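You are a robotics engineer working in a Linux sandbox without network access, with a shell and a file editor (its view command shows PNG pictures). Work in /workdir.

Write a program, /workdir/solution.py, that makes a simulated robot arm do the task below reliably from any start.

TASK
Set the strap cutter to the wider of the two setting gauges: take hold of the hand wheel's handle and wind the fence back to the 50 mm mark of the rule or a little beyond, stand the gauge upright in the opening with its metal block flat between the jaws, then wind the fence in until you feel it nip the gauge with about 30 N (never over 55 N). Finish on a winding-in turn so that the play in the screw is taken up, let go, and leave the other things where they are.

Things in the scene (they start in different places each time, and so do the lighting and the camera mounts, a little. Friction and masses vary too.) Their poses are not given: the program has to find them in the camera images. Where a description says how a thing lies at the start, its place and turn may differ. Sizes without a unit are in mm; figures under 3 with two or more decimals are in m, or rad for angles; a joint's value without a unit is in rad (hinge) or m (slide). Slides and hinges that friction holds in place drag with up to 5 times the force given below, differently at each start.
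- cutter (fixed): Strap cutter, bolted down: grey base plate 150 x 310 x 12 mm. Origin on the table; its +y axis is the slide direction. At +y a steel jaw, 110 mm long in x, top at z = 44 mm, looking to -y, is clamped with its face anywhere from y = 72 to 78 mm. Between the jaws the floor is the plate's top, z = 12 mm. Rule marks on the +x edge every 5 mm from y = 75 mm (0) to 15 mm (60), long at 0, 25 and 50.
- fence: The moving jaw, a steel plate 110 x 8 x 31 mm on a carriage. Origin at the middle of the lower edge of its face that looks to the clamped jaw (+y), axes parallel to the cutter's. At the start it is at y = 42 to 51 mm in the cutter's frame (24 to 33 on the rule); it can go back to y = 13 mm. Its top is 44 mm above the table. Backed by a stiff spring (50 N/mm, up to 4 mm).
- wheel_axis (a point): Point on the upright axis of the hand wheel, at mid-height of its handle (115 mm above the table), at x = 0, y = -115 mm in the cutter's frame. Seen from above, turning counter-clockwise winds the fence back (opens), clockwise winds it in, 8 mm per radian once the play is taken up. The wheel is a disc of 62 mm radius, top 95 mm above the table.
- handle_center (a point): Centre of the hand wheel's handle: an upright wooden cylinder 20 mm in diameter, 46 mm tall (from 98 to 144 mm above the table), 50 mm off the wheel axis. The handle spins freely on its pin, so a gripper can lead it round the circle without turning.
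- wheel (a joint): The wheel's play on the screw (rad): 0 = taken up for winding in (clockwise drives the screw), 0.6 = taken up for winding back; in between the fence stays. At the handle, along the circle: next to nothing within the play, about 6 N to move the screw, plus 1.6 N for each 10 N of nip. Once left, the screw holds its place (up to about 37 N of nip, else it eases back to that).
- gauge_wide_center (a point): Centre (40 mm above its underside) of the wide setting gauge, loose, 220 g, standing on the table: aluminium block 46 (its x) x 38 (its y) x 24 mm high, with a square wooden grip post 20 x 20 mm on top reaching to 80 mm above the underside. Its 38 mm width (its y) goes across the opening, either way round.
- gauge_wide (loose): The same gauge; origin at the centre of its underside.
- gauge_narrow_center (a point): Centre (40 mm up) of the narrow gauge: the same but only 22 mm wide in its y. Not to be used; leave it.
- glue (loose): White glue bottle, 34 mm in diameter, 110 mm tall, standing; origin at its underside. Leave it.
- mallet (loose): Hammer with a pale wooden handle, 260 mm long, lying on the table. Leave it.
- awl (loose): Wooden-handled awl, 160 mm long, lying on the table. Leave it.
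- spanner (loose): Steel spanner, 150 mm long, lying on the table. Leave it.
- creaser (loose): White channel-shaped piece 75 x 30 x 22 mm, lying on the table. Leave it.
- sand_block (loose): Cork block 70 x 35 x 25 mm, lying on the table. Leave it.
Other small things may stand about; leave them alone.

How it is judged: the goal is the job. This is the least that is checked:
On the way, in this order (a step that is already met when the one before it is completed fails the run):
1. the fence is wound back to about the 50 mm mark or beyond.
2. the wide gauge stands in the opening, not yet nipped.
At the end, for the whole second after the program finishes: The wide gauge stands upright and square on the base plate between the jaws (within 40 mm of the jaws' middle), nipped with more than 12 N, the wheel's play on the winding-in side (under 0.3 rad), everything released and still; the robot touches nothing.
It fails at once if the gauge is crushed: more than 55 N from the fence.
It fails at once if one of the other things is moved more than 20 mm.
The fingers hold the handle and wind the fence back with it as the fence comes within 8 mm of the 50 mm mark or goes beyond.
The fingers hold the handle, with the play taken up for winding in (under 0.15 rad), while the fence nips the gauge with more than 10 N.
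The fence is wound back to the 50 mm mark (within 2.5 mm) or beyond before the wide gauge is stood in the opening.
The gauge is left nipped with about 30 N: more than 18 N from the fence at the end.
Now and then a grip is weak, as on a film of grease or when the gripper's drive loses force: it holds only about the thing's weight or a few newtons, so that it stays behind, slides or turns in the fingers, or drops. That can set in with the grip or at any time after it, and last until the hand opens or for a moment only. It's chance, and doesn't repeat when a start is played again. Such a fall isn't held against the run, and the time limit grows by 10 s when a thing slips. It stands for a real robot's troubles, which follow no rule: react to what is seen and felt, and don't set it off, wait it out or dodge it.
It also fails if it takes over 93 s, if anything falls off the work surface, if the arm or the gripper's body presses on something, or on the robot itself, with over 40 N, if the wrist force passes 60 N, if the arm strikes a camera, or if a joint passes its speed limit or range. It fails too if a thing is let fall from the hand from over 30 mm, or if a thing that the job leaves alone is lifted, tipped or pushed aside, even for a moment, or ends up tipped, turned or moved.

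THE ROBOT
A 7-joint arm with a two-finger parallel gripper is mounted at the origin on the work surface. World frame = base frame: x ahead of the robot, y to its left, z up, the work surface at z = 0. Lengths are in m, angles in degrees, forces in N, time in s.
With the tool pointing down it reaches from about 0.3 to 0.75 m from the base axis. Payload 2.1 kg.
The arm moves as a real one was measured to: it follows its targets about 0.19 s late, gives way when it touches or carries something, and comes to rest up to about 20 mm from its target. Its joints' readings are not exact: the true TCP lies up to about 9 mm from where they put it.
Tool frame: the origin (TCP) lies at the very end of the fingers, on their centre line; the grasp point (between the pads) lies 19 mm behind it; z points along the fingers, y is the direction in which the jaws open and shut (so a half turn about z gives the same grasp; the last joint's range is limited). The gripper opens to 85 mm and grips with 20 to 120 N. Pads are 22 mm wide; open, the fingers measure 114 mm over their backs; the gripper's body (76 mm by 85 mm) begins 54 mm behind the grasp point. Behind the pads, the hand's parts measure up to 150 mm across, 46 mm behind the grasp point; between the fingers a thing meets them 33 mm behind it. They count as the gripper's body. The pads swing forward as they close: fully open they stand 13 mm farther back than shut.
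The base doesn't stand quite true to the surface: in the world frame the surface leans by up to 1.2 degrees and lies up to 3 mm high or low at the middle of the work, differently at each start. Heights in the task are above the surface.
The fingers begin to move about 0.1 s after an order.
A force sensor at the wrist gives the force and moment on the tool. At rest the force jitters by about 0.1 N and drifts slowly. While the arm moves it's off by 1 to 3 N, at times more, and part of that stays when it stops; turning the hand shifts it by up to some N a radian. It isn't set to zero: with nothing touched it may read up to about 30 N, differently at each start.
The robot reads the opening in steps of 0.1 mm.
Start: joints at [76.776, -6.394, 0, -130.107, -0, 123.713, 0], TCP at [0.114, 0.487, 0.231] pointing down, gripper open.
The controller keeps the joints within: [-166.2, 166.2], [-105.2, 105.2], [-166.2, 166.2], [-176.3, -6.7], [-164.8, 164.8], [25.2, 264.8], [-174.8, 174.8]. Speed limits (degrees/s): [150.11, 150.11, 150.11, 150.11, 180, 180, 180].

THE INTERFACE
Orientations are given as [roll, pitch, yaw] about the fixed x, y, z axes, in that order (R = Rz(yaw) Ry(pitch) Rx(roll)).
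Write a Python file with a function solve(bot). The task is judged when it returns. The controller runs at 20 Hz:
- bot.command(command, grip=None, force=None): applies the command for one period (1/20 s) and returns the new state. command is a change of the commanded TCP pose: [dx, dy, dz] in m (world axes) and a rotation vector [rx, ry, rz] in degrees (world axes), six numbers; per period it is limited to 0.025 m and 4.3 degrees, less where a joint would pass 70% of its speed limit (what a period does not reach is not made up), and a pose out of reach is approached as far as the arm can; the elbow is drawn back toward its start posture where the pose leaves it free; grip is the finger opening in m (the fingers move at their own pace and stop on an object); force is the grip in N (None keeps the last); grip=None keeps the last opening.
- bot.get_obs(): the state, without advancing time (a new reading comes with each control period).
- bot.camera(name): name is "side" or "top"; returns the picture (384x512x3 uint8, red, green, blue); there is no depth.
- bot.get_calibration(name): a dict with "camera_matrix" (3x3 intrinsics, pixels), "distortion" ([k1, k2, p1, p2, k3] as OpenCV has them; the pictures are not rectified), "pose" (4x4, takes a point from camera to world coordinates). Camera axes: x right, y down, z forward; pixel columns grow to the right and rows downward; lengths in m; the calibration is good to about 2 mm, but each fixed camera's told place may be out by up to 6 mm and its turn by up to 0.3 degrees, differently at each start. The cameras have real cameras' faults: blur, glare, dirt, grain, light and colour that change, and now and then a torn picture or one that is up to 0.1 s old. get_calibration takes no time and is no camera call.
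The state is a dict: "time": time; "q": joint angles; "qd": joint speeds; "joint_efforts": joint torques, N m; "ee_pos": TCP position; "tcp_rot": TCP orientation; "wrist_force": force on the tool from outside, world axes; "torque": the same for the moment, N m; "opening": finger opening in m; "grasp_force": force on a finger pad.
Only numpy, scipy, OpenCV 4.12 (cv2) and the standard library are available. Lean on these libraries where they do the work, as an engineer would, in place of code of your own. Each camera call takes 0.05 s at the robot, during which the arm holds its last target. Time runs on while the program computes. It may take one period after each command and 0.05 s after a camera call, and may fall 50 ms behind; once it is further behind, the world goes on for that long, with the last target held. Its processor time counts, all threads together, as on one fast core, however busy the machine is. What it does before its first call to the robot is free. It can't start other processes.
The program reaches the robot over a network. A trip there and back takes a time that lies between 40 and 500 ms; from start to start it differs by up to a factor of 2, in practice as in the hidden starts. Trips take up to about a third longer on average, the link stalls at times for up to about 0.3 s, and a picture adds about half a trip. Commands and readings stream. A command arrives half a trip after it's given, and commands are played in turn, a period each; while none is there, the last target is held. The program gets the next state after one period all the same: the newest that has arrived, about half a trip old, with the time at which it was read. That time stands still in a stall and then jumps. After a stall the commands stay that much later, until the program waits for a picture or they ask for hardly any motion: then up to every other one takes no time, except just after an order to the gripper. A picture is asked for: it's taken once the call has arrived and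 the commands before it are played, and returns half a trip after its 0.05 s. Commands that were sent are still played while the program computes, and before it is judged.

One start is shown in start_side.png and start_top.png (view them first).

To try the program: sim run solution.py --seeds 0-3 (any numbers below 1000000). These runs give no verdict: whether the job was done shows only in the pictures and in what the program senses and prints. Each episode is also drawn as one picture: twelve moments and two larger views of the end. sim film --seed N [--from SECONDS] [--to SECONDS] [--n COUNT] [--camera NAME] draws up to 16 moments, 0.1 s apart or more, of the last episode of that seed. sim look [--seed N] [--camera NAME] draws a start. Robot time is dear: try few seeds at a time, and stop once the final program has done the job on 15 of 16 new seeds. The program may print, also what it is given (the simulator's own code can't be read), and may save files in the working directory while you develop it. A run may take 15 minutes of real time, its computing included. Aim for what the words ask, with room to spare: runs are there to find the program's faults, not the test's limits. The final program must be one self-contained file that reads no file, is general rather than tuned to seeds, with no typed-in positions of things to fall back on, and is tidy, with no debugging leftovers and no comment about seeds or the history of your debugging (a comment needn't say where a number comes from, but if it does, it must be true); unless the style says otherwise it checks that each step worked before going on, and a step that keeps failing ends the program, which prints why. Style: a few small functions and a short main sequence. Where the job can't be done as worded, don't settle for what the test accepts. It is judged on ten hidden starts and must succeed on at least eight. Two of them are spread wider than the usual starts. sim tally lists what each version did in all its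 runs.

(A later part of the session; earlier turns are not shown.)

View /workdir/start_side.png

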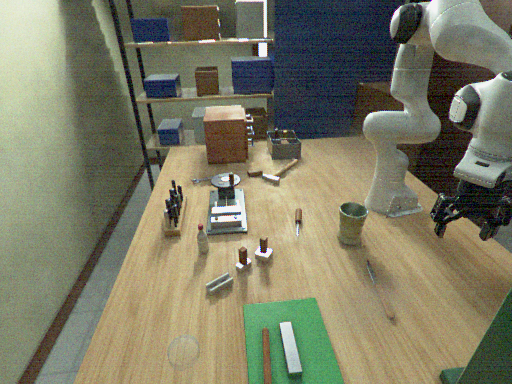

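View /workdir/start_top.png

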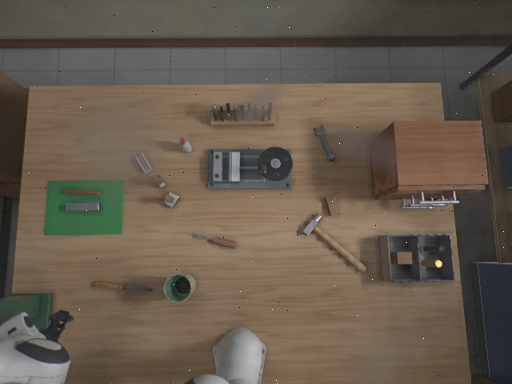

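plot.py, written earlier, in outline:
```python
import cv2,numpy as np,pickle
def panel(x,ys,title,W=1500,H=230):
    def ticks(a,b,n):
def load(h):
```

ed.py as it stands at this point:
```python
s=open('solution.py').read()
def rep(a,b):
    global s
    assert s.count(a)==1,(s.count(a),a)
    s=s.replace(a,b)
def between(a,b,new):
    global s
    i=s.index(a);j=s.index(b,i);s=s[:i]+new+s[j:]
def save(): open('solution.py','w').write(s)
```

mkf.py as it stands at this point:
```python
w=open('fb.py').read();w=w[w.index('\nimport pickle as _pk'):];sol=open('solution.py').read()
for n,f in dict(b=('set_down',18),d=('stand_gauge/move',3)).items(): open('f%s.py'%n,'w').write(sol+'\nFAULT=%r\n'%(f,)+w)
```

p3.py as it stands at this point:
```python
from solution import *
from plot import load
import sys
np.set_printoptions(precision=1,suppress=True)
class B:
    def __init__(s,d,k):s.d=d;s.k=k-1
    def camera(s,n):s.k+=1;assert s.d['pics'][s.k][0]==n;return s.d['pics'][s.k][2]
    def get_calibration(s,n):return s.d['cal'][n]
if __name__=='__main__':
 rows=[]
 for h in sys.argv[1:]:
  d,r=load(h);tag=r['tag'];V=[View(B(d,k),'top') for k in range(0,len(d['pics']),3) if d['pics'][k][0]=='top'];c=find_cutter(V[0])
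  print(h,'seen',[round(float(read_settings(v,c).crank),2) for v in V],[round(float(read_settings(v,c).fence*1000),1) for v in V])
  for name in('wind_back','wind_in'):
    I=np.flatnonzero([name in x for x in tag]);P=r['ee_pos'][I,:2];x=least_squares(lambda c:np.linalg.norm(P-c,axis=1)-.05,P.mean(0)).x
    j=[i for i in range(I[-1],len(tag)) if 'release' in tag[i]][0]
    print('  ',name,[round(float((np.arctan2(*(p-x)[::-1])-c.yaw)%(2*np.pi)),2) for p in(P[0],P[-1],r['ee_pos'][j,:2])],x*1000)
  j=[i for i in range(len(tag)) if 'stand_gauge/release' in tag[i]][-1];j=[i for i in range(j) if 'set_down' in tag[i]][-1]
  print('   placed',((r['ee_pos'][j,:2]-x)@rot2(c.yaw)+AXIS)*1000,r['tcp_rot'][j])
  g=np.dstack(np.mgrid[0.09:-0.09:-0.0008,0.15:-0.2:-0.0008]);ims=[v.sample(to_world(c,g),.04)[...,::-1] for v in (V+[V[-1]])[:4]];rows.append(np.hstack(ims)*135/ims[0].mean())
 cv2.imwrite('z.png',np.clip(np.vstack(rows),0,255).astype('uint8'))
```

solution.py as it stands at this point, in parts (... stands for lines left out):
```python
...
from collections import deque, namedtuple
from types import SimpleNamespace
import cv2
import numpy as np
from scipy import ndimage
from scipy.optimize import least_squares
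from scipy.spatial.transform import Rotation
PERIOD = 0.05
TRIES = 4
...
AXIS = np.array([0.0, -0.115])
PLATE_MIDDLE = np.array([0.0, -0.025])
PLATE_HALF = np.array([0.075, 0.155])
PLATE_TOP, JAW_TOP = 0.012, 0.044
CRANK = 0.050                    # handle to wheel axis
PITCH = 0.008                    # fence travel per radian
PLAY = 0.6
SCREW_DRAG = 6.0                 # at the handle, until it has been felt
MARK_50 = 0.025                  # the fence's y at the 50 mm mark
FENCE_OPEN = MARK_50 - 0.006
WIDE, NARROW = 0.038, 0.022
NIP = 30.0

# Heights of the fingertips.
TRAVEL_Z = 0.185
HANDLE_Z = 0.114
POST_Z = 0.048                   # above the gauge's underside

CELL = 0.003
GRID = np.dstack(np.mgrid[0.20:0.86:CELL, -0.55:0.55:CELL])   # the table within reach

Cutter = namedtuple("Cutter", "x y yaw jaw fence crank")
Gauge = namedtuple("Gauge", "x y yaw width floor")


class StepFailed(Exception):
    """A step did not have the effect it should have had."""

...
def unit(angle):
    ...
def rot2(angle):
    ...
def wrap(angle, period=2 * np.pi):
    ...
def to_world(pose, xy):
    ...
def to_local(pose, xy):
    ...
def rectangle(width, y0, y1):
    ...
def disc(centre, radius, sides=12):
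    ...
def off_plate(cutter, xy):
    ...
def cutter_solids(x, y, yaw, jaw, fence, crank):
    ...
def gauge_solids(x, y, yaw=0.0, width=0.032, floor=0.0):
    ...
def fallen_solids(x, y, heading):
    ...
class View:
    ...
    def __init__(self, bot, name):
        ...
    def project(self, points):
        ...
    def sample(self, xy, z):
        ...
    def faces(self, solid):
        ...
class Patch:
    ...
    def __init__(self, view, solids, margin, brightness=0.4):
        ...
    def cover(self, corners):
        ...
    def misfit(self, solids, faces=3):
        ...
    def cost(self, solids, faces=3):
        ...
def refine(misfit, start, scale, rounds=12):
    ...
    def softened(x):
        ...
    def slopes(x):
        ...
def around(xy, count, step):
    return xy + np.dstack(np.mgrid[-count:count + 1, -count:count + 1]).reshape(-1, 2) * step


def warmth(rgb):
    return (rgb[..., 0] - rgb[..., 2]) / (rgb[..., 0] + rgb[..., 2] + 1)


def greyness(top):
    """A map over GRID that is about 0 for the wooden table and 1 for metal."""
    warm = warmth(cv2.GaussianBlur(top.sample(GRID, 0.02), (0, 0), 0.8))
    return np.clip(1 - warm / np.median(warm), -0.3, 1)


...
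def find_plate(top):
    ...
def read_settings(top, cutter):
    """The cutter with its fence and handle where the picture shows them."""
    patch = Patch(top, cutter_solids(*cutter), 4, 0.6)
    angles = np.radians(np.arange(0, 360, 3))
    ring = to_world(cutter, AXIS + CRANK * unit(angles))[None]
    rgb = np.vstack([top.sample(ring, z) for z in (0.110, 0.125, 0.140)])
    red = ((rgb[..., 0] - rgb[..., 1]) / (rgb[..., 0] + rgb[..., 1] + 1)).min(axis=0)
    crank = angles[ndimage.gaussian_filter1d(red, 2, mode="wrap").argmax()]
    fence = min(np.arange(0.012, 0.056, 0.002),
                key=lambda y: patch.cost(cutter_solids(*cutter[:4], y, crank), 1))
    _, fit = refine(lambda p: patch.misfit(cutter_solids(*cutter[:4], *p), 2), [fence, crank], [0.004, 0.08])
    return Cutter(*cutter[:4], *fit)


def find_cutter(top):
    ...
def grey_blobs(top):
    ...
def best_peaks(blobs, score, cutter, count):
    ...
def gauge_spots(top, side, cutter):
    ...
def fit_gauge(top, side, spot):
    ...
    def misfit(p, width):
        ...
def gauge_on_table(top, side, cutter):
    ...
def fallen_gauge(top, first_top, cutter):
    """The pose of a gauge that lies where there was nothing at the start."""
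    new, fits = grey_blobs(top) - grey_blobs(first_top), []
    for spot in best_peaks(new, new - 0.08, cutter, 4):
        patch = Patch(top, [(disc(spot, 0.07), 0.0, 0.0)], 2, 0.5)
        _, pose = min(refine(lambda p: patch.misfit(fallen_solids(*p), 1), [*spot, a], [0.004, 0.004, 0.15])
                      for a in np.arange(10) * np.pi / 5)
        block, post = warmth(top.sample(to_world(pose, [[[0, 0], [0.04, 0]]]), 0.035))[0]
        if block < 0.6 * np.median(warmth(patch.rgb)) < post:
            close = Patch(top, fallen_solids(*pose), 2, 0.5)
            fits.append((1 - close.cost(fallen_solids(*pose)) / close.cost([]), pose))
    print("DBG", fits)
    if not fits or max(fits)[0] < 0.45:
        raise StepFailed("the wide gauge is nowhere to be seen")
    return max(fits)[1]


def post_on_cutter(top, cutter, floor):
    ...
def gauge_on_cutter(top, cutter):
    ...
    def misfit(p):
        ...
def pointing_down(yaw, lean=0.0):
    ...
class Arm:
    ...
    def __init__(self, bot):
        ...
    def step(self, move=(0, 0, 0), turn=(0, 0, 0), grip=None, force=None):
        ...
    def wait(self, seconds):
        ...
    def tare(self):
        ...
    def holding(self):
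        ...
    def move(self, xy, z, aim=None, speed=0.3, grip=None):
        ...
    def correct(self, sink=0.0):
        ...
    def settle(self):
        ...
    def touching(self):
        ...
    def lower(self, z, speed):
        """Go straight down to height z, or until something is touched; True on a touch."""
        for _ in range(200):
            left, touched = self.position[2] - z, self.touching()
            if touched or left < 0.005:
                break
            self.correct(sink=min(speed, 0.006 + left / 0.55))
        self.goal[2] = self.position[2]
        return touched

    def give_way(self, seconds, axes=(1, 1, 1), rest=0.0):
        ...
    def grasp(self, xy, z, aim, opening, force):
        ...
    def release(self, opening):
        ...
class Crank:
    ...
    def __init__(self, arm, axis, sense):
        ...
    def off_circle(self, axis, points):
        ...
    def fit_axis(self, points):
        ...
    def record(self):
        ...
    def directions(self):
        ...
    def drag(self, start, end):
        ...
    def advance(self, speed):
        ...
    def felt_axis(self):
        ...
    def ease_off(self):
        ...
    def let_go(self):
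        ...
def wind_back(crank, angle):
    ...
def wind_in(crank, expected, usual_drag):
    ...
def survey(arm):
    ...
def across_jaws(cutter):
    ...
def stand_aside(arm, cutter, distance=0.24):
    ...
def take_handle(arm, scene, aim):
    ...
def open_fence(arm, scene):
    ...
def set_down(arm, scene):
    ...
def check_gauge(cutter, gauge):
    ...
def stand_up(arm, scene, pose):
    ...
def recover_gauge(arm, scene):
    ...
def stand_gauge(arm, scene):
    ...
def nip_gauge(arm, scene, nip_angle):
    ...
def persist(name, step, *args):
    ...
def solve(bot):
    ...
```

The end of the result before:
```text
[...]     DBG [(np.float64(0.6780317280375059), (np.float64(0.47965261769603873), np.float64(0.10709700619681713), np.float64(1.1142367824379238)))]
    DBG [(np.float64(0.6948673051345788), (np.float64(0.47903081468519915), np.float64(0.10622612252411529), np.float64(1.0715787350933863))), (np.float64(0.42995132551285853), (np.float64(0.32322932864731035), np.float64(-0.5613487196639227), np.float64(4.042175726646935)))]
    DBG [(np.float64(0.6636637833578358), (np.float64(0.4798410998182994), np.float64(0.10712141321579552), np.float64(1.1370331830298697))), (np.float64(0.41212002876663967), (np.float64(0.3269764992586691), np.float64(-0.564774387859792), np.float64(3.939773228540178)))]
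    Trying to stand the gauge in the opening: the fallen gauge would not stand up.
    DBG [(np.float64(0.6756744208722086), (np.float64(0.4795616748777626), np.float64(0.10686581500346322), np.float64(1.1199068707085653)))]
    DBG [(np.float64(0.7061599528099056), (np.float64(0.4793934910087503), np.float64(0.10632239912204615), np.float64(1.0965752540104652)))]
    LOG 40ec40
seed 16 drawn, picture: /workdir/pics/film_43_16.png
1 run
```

```bash
cd /workdir; python3 plot.py 40ec40 33 50; sim film --seed 16 --from 36 --to 45 --n 12; python3 - <<'E'
from plot import *
d,r=load('40ec40');P=d['pics']
f=lambda i,a,b:cv2.resize(P[i][2][a:a+160,b:b+200,::-1],None,fx=4,fy=4,interpolation=cv2.INTER_CUBIC)
cv2.imwrite('z1.png',np.hstack([f(12,120,110),f(15,160,180)]))
E
```

View /workdir/z.png

View /workdir/z1.png

```text
33.33 persist/stand_gauge/recover_gauge/stand_aside/wait [ 545.  -190.2  197.4]
36.02 persist/stand_gauge/recover_gauge/stand_up/grasp/move [ 549.5 -201.8  194.7]
38.72 persist/stand_gauge/recover_gauge/stand_up/grasp/settle/wait [493.6 141.2 124.1]
39.02 persist/stand_gauge/recover_gauge/stand_up/grasp/settle/correct [492.8 139.3  87.1]
39.47 persist/stand_gauge/recover_gauge/stand_up/grasp/settle/tare/wait [495.3 138.9  86.2]
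39.77 persist/stand_gauge/recover_gauge/stand_up/grasp/settle/tare [497.8 140.1  86.4]
39.82 persist/stand_gauge/recover_gauge/stand_up/grasp/lower/correct [498.1 140.1  86.4]
41.32 persist/stand_gauge/recover_gauge/stand_up/grasp/tare/wait [489.7 138.4  16.7]
41.62 persist/stand_gauge/recover_gauge/stand_up/grasp/tare [489.  137.7   5.3]
41.67 persist/stand_gauge/recover_gauge/stand_up/grasp [488.9 137.7   5.4]
42.22 persist/stand_gauge/recover_gauge/stand_up/grasp/wait [492.6 136.9   7.4]
42.72 persist/stand_gauge/recover_gauge/stand_up/release [492.8 137.2   7.7]
43.37 persist/stand_gauge/recover_gauge/stand_up/release/wait [490.3 139.7   5.7]
43.52 persist/stand_gauge/recover_gauge/stand_up/release/move [490.4 139.5   5.3]
45.07 persist/stand_gauge/recover_gauge/stand_aside/move [498.9 142.1 155.1]
46.92 persist/stand_gauge/recover_gauge/stand_aside/wait [ 547.7 -177.9  190.3]
49.7 persist/stand_gauge/recover_gauge/stand_up/grasp/move [ 550.1 -199.5  191.3]
picture: /workdir/pics/part_0_16.png
```

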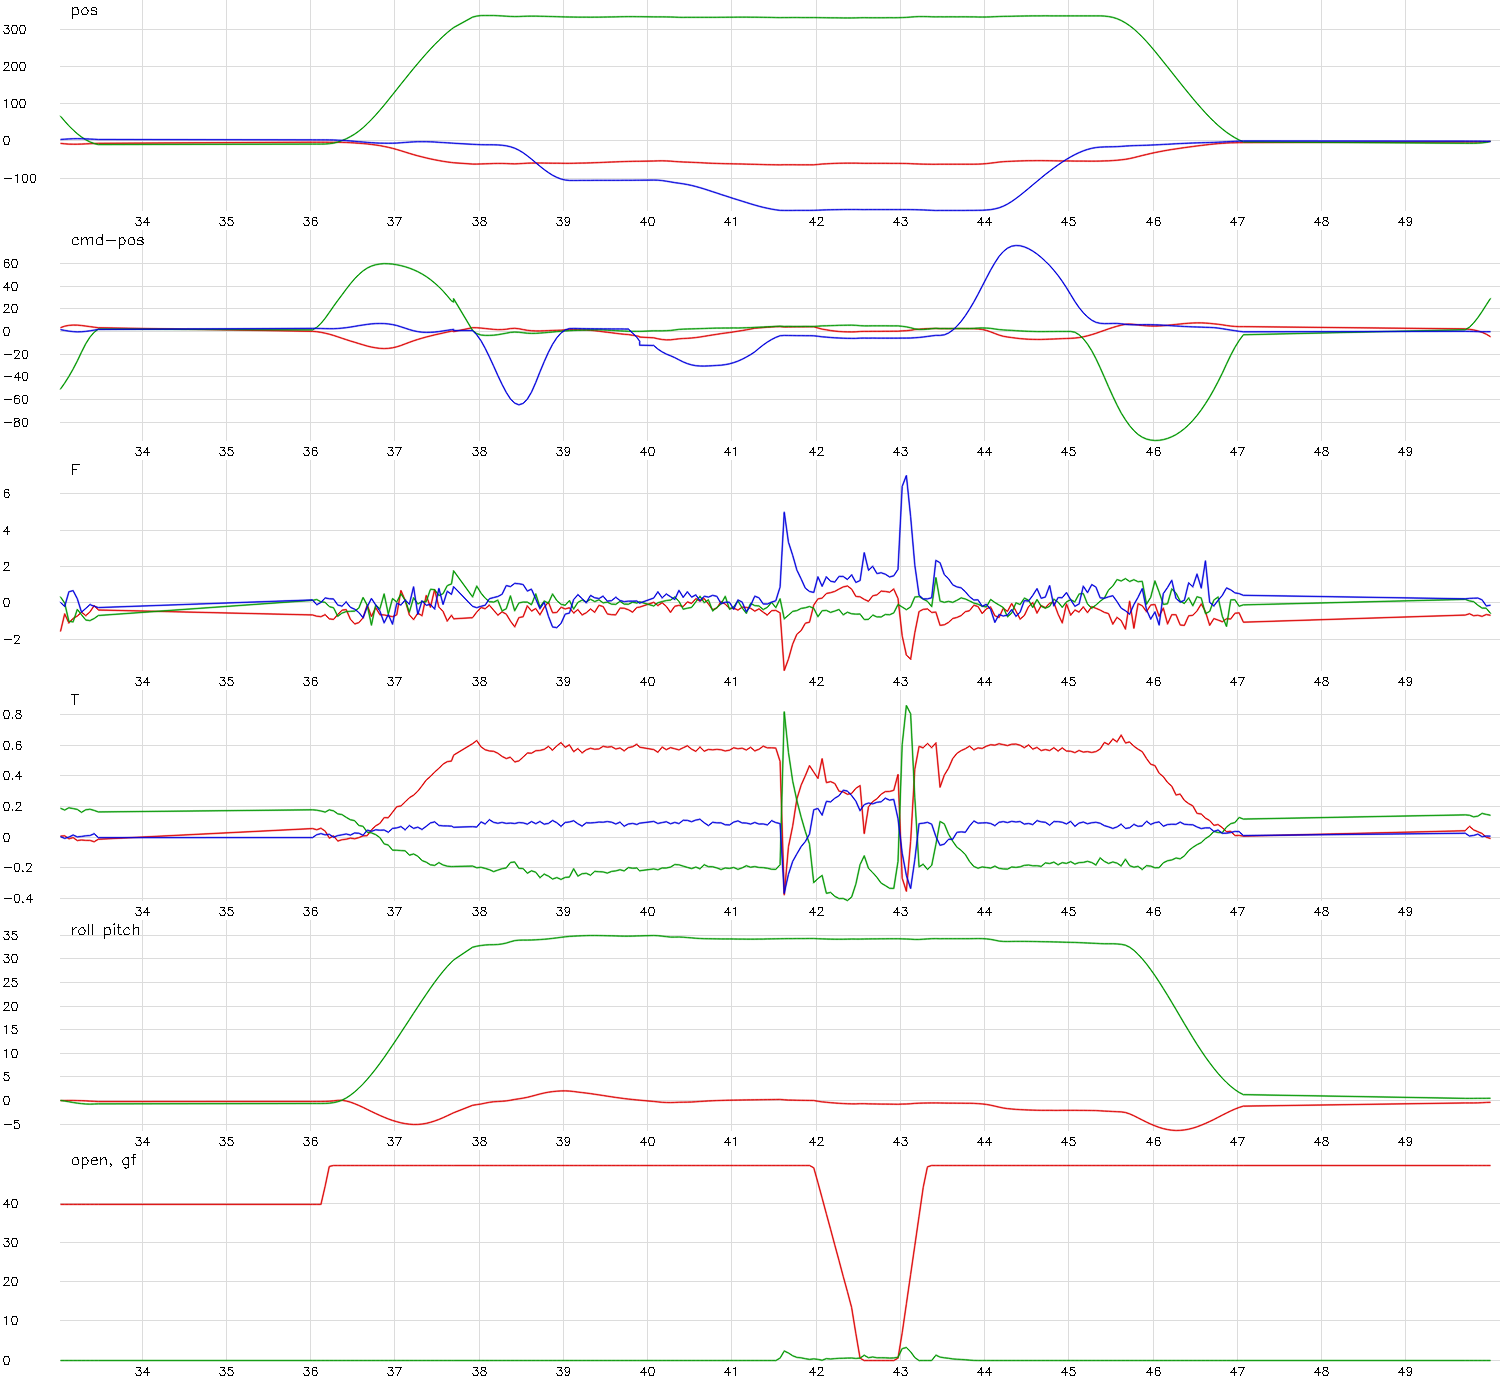

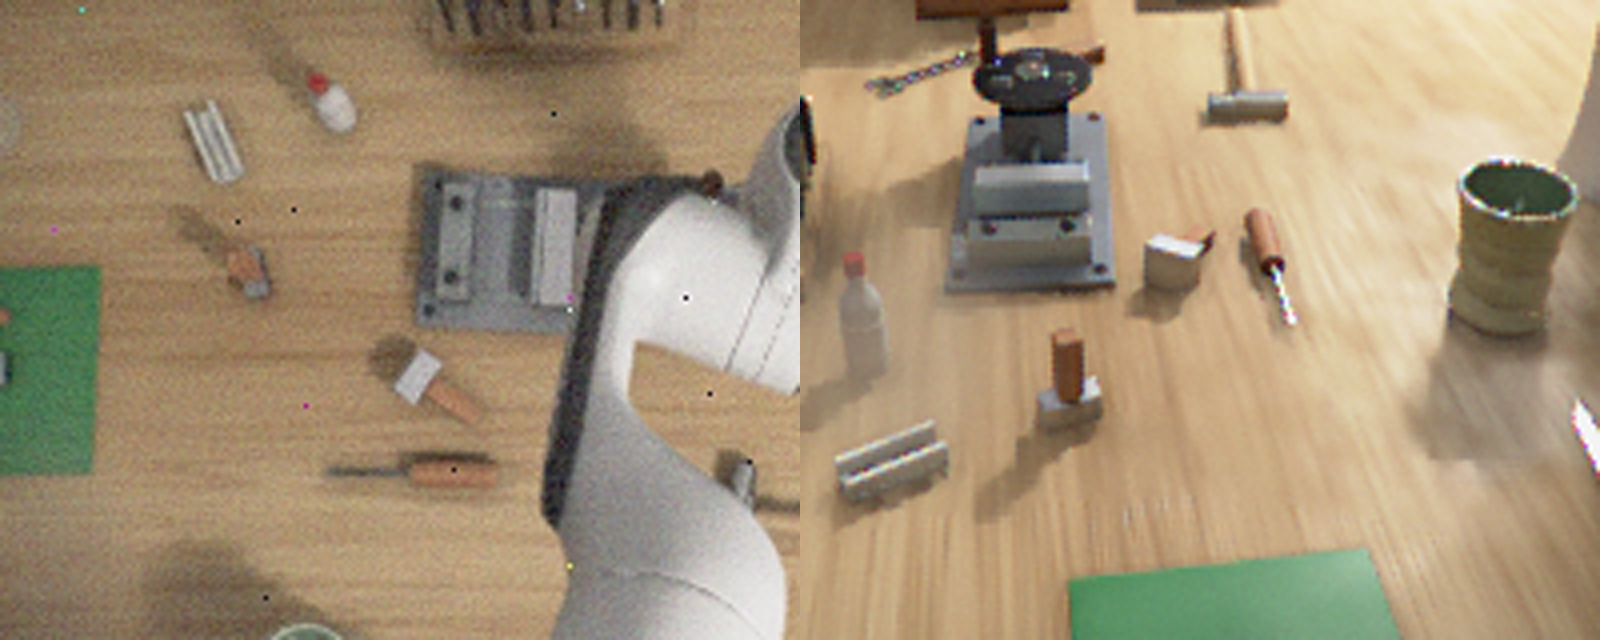

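```bash
cd /workdir; python3 - <<'E'
from ed import *
rep('''def greyness(top):''','''def redness(rgb):
    return (rgb[..., 0] - rgb[..., 1]) / (rgb[..., 0] + rgb[..., 1] + 1)


def reddest(rings):
    """The angle at which rings of colours, sampled at ANGLES, are all reddest, and by how much."""
    red = ndimage.gaussian_filter1d(redness(rings).min(axis=0), 2, mode="wrap")
    return ANGLES[red.argmax()], red.max() - np.median(red)


def greyness(top):''')
rep("# the table within reach\n","# the table within reach\nANGLES = np.radians(np.arange(0, 360, 3))\n")
between("    angles = np.radians(np.arange(0, 360, 3))\n    ring","    fence = min(",'''    ring = to_world(cutter, AXIS + CRANK * unit(ANGLES))[None]
    crank, _ = reddest(np.vstack([top.sample(ring, z) for z in (0.110, 0.125, 0.140)]))
''')
between("        patch = Patch(top, [(disc(spot, 0.07)",'    print("DBG", fits)','''        heading, red = reddest(top.sample(spot + np.multiply.outer([0.032, 0.042, 0.052], unit(ANGLES)), 0.03))
        if red > 0.015:
            patch = Patch(top, fallen_solids(*spot, heading), 4, 0.25)
            _, pose = refine(lambda p: patch.misfit(fallen_solids(*p), 1), [*spot, heading], [0.004, 0.004, 0.1])
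            fits.append((1 - patch.cost(fallen_solids(*pose)) / patch.cost([]), pose))
        print("DBG red", red)
''')
between("        for _ in range(200):\n            left, touched","        self.goal[2] = self.position[2]",'''        unsent = self.position[2] - z       # the pace follows what was sent, as the readings come late
        for _ in range(200):
            touched = self.touching()
            if touched or self.position[2] < z + 0.004:
                break
            sink = np.clip(unsent / 0.25, 0.007, speed) * self.fresh
            unsent -= sink * PERIOD
            self.correct(sink)
''')
save()
E
python3 mkf.py; python3 - <<'E'
from p3 import *
d,r=load('40ec40');t0=View(B(d,0),'top');c=find_cutter(t0)
for k in(12,18,24):print(fallen_gauge(View(B(d,k),'top'),t0,c))
E
sim run fb.py --seeds 16; sim run fb.py --seeds 18;  sim run fd.py --seeds 19
```

```text
DBG red 0.056937218
DBG red 0.06245384
DBG red 0.07714422
DBG red 0.022610143
DBG [(np.float64(0.7167549882488568), (np.float64(0.4800105291270924), np.float64(0.10862211321594406), np.float64(4.09983879892151))), (np.float64(0.35237334776784246), (np.float64(0.47223690030324517), np.float64(-0.07347788768758155), np.float64(4.815943442384015))), (np.float64(0.3731228913559085), (np.float64(0.5203877870072665), np.float64(0.4929467698398413), np.float64(0.8788180827802328))), (np.float64(0.38235484661924146), (np.float64(0.48492739473536756), np.float64(-0.22606901409612914), np.float64(2.9565551950723123)))]
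(np.float64(0.4800105291270924), np.float64(0.10862211321594406), np.float64(4.09983879892151))
DBG red 0.05984775
DBG red 0.064853
DBG red 0.037839156
DBG red 0.04774318
DBG [(np.float64(0.7101849341246874), (np.float64(0.4799005892769752), np.float64(0.10866648039267354), np.float64(4.108043556602926))), (np.float64(0.34587186461884745), (np.float64(0.48490040100508935), np.float64(-0.06483682194363459), np.float64(4.716460791092019))), (np.float64(0.318395258682141), (np.float64(0.4933467410305851), np.float64(-0.21707819688946223), np.float64(2.7727830842863885))), (np.float64(0.38395441389594875), (np.float64(0.32457551712709126), np.float64(-0.5623116378326507), np.float64(3.9917402502176835)))]
(np.float64(0.4799005892769752), np.float64(0.10866648039267354), np.float64(4.108043556602926))
DBG red 0.047942847
DBG red 0.05946774
DBG red 0.037438624
DBG red 0.046116993
DBG [(np.float64(0.7054078753565761), (np.float64(0.47983506077167204), np.float64(0.10855132222290013), np.float64(4.104803352527973))), (np.float64(0.3430987793902782), (np.float64(0.48403489230449587), np.float64(-0.06540840492074229), np.float64(4.672340424189854))), (np.float64(0.27493251105515204), (np.float64(0.4957980525475804), np.float64(-0.22745747242165934), np.float64(3.631620334753581))), (np.float64(0.15344898269040552), (np.float64(0.3419845464864631), np.float64(-0.563409276781136), np.float64(3.0444770888068837)))]
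(np.float64(0.47983506077167204), np.float64(0.10855132222290013), np.float64(4.104803352527973))
seed 16: ran (108.86 s, 5.54 s of it while the program computed)
  peaks (forces smoothed over 0.04 s; joint_speed as a share of its limit): {'wrist_N': 10.89, 'joint_speed': 0.5}
  printed:
    DBG 19.2 turned 3.81 drag 6.4 offset [-0.6 -1.9] inpad [-1.2  0.1] [ 0.5965 -0.0214 -0.0771  0.0778  0.045   2.0636] [0.0198 5.7808] rms 0.11
    INJECT 28.95
    Trying to stand the gauge in the opening: the gauge is not on the cutter.
    DBG red 0.059120484
    DBG red 0.0498292
    DBG red 0.037576508
    DBG red 0.047039613
    DBG [(np.float64(0.7520871289907209), (np.float64(0.47715669230559776), np.float64(0.11128224531758983), np.float64(4.521474710866735))), (np.float64(0.3641898151169488), (np.float64(0.4717810859935957), np.float64(-0.07335936395486266), np.float64(4.959887511561449))), (np.float64(0.33299456434040564), (np.float64(0.4852627088560722), np.float64(-0.22442082718130854), np.float64(2.8410331996833844))), (np.float64(0.3138261777882685), (np.float64(0.38756104547277026), np.float64(-0.02009181021570136), np.float64(1.4181235701246133)))]
    Trying to stand the gauge in the opening: the gauge did not come up with the hand.
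    DBG touch 0.0631 [-1.1  0.1  3.8]
    DBG gauge [-1.6 47.4] skew 0.00 floor 0.012 mid 48.8
    LOG 40ec40
    DBG 103.5 nip late by 0.01
    Done: the wide gauge is nipped with about 29 N.
    LOG 40ec40
seed 16 drawn, picture: /workdir/pics/film_44_16.png
1 run
seed 18: stopped at 103.01 s: out of time (103.01 s, 5.27 s of it while the program computed)
  peaks (forces smoothed over 0.04 s; joint_speed as a share of its limit): {'wrist_N': 10.82, 'joint_speed': 0.49}
  printed:
    DBG 19.1 turned 3.30 drag 6.3 offset [ -4.3 -10.3] inpad [ 5.4 -1.2] [ 0.5425 -0.0043 -0.2135  0.0762  0.0419  2.8033] [0.0187 5.9454] rms 0.15
    INJECT 27.9083
    DBG gauge [-45.3 116.1] skew 0.18 floor 0.044 mid 47.4
    Trying to stand the gauge in the opening: the gauge does not stand square in the opening.
    Trying to stand the gauge in the opening: the gauge did not come up with the hand.
    DBG red 0.04755663
    DBG red 0.018488161
    DBG red 0.0071578985
    DBG [(np.float64(0.5522627015418982), (np.float64(0.5614346199078236), np.float64(0.17924947855682272), np.float64(4.30150522675497))), (np.float64(0.18020923801277433), (np.float64(0.6397317324198807), np.float64(-0.059459632245143224), np.float64(5.147129155601679)))]
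    DBG red 0.05035618
    DBG red 0.010034695
    DBG [(np.float64(0.7562588778181398), (np.float64(0.5620312263567551), np.float64(0.19215139382642535), np.float64(1.2808986170410237)))]
    DBG red 0.047622338
    DBG red 0.009751722
    DBG [(np.float64(0.7691063433257178), (np.float64(0.5644917883891478), np.float64(0.19367745015105267), np.float64(1.2464649797334495)))]
    Trying to stand the gauge in the opening: the fallen gauge would not stand up.
    DBG red 0.049777463
    DBG red 0.014386784
    DBG [(np.float64(0.7505748116392208), (np.float64(0.565245137668744), np.float64(0.19407149472191007), np.float64(1.2430727831191566)))]
    LOG 0e8b17
    DBG red 0.04804875
    DBG red 0.008505069
    DBG [(np.float64(0.7408471537179415), (np.float64(0.5684533711735066), np.float64(0.1954924394454164), np.float64(1.218725001337697)))]
seed 18 drawn, picture: /workdir/pics/film_45_18.png
1 run
seed 19: ran (72.8 s, 2.45 s of it while the program computed)
  peaks (forces smoothed over 0.04 s; joint_speed as a share of its limit): {'wrist_N': 10.6, 'joint_speed': 0.36}
  printed:
    DBG 19.8 turned 3.71 drag 6.4 offset [ -6.7 -15.4] inpad [ 6.8 -1.5] [ 0.5899  0.0104 -0.2246  0.0757  0.0454  2.1764] [0.0192 5.6343] rms 0.16
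    INJECT 27.825
    Trying to stand the gauge in the opening: the gauge did not come up with the hand.
    DBG touch 0.062 [-0.6 -0.5  3.9]
    DBG gauge [-1.7 42.8] skew -0.01 floor 0.012 mid 47.4
    DBG 67.6 nip late by -0.01
    Done: the wide gauge is nipped with about 29 N.
    LOG d8c117
seed 19 drawn, picture: /workdir/pics/film_46_19.png
1 run
```

```bash
cd /workdir; python3 plot.py 40ec40 30 75 | grep -vE "tare|wait"; cp z.png z0.png;  python3 plot.py 0e8b17 40 70 | grep -vE "tare"; python3 - <<'E'
from plot import *
o=[]
for h,K in(('40ec40',(12,18,24)),('0e8b17',(12,18,24))):
  d,r=load(h);P=d['pics']
  f=lambda i,a,b:cv2.resize(P[i][2][a:a+110,b:b+140,::-1],None,fx=4,fy=4,interpolation=cv2.INTER_CUBIC)
  o+=[np.hstack([f(k,130,130) for k in K]),np.hstack([f(k+3,180,190) for k in K])]
cv2.imwrite('z1.png',np.vstack(o))
E
```

View /workdir/z1.png

View /workdir/z.png

View /workdir/z0.png

```text
30.35 persist/stand_gauge/release [597.5  34.4 180.3]
30.95 persist/stand_gauge/release/move [603.6  32.3 179.3]
31.35 persist/stand_gauge/stand_aside/move [604.2  32.7 181. ]
32.96 persist/stand_gauge/recover_gauge/stand_aside/move [558.3 225.9 192.3]
36.79 persist/stand_gauge/recover_gauge/stand_up/grasp/move [ 549.4 -201.8  194.8]
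39.9 persist/stand_gauge/recover_gauge/stand_up/grasp/settle/correct [463.9  71.4 105. ]
41.34 persist/stand_gauge/recover_gauge/stand_up/grasp/lower/correct [473.1  71.9  88.8]
43.34 persist/stand_gauge/recover_gauge/stand_up/grasp [471.8  72.2  17.9]
44.39 persist/stand_gauge/recover_gauge/stand_up/move [473.6  72.7  17.9]
47.94 persist/stand_gauge/recover_gauge/stand_up/settle/correct [473.9  74.  105.9]
49.59 persist/stand_gauge/recover_gauge/stand_up/lower/correct [468.4  73.1 109.3]
51.39 persist/stand_gauge/recover_gauge/stand_up/release [469.5  73.9  56.7]
52.09 persist/stand_gauge/recover_gauge/stand_up/release/move [471.3  71.9  42.4]
53.39 persist/stand_gauge/recover_gauge/stand_aside/move [481.3  76.7 151.6]
58.35 persist/stand_gauge/grasp/move [ 545.9 -195.1  192.3]
60.65 persist/stand_gauge/grasp/settle/correct [461.   73.5 113.4]
62.15 persist/stand_gauge/grasp/lower/correct [460.4  66.7 112.4]
64.45 persist/stand_gauge/grasp [461.   66.5  49.4]
65.5 persist/stand_gauge/move [462.4  66.7  49.9]
66.75 persist/stand_gauge/release [471.7  67.7 168.2]
67.35 persist/stand_gauge/release/move [471.   67.6 177.5]
67.75 persist/stand_gauge/recover_gauge/stand_aside/move [470.7  67.5 178.2]
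71.05 persist/stand_gauge/grasp/move [ 546.8 -206.8  195.8]
73.35 persist/stand_gauge/grasp/settle/correct [458.5  61.  119.6]
74.6 persist/stand_gauge/grasp/lower/correct [463.8  65.5 122.4]
40.58 persist/stand_gauge/recover_gauge/stand_aside/wait [ 536.5 -171.3  192.8]
42.27 persist/stand_gauge/recover_gauge/stand_up/grasp/move [ 542.1 -185.   190.2]
45.12 persist/stand_gauge/recover_gauge/stand_up/grasp/settle/wait [531.7 133.2  97.9]
45.42 persist/stand_gauge/recover_gauge/stand_up/grasp/settle/correct [533.4 134.9  80. ]
46.32 persist/stand_gauge/recover_gauge/stand_up/grasp/lower/correct [541.7 134.5  84. ]
47.67 persist/stand_gauge/recover_gauge/stand_up/grasp/lower/touching/wait [544.  134.4  19.9]
48.27 persist/stand_gauge/recover_gauge/stand_up/grasp [544.7 134.8  19.7]
48.82 persist/stand_gauge/recover_gauge/stand_up/grasp/wait [545.6 134.9  19.5]
49.32 persist/stand_gauge/recover_gauge/stand_up/move [545.9 135.   19.6]
52.57 persist/stand_gauge/recover_gauge/stand_up/settle/wait [543.4 134.8 109.6]
52.87 persist/stand_gauge/recover_gauge/stand_up/settle/correct [548.  135.9 105.8]
54.32 persist/stand_gauge/recover_gauge/stand_up/lower/correct [542.1 133.5 110.6]
55.67 persist/stand_gauge/recover_gauge/stand_up/lower/touching/wait [540.8 133.4  65.1]
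55.92 persist/stand_gauge/recover_gauge/stand_up/release [542.8 133.7  64.8]
56.37 persist/stand_gauge/recover_gauge/stand_up/release/wait [543.1 134.4  53.6]
56.52 persist/stand_gauge/recover_gauge/stand_up/release/move [543.3 133.9  51.3]
57.77 persist/stand_gauge/recover_gauge/stand_aside/move [552.1 140.3 161.5]
59.92 persist/stand_gauge/recover_gauge/stand_aside/wait [ 550.1 -175.9  190.2]
61.68 persist/stand_gauge/recover_gauge/stand_up/grasp/move [ 549.5 -183.8  190.1]
64.68 persist/stand_gauge/recover_gauge/stand_up/grasp/settle/wait [574.2 220.4  97.6]
64.97 persist/stand_gauge/recover_gauge/stand_up/grasp/settle/correct [573.7 219.5  81.7]
66.38 persist/stand_gauge/recover_gauge/stand_up/grasp/lower/correct [567.2 217.8  80.6]
67.42 persist/stand_gauge/recover_gauge/stand_up/grasp/lower/touching/wait [564.2 214.9  32. ]
67.68 persist/stand_gauge/recover_gauge/stand_up/release [565.6 215.3  32. ]
67.72 persist/stand_gauge/recover_gauge/stand_up/release/wait [565.7 215.4  32.1]
67.88 persist/stand_gauge/recover_gauge/stand_up/release/move [565.7 215.4  32.1]
69.22 persist/stand_gauge/recover_gauge/stand_aside/move [575.6 220.7 162.1]
```

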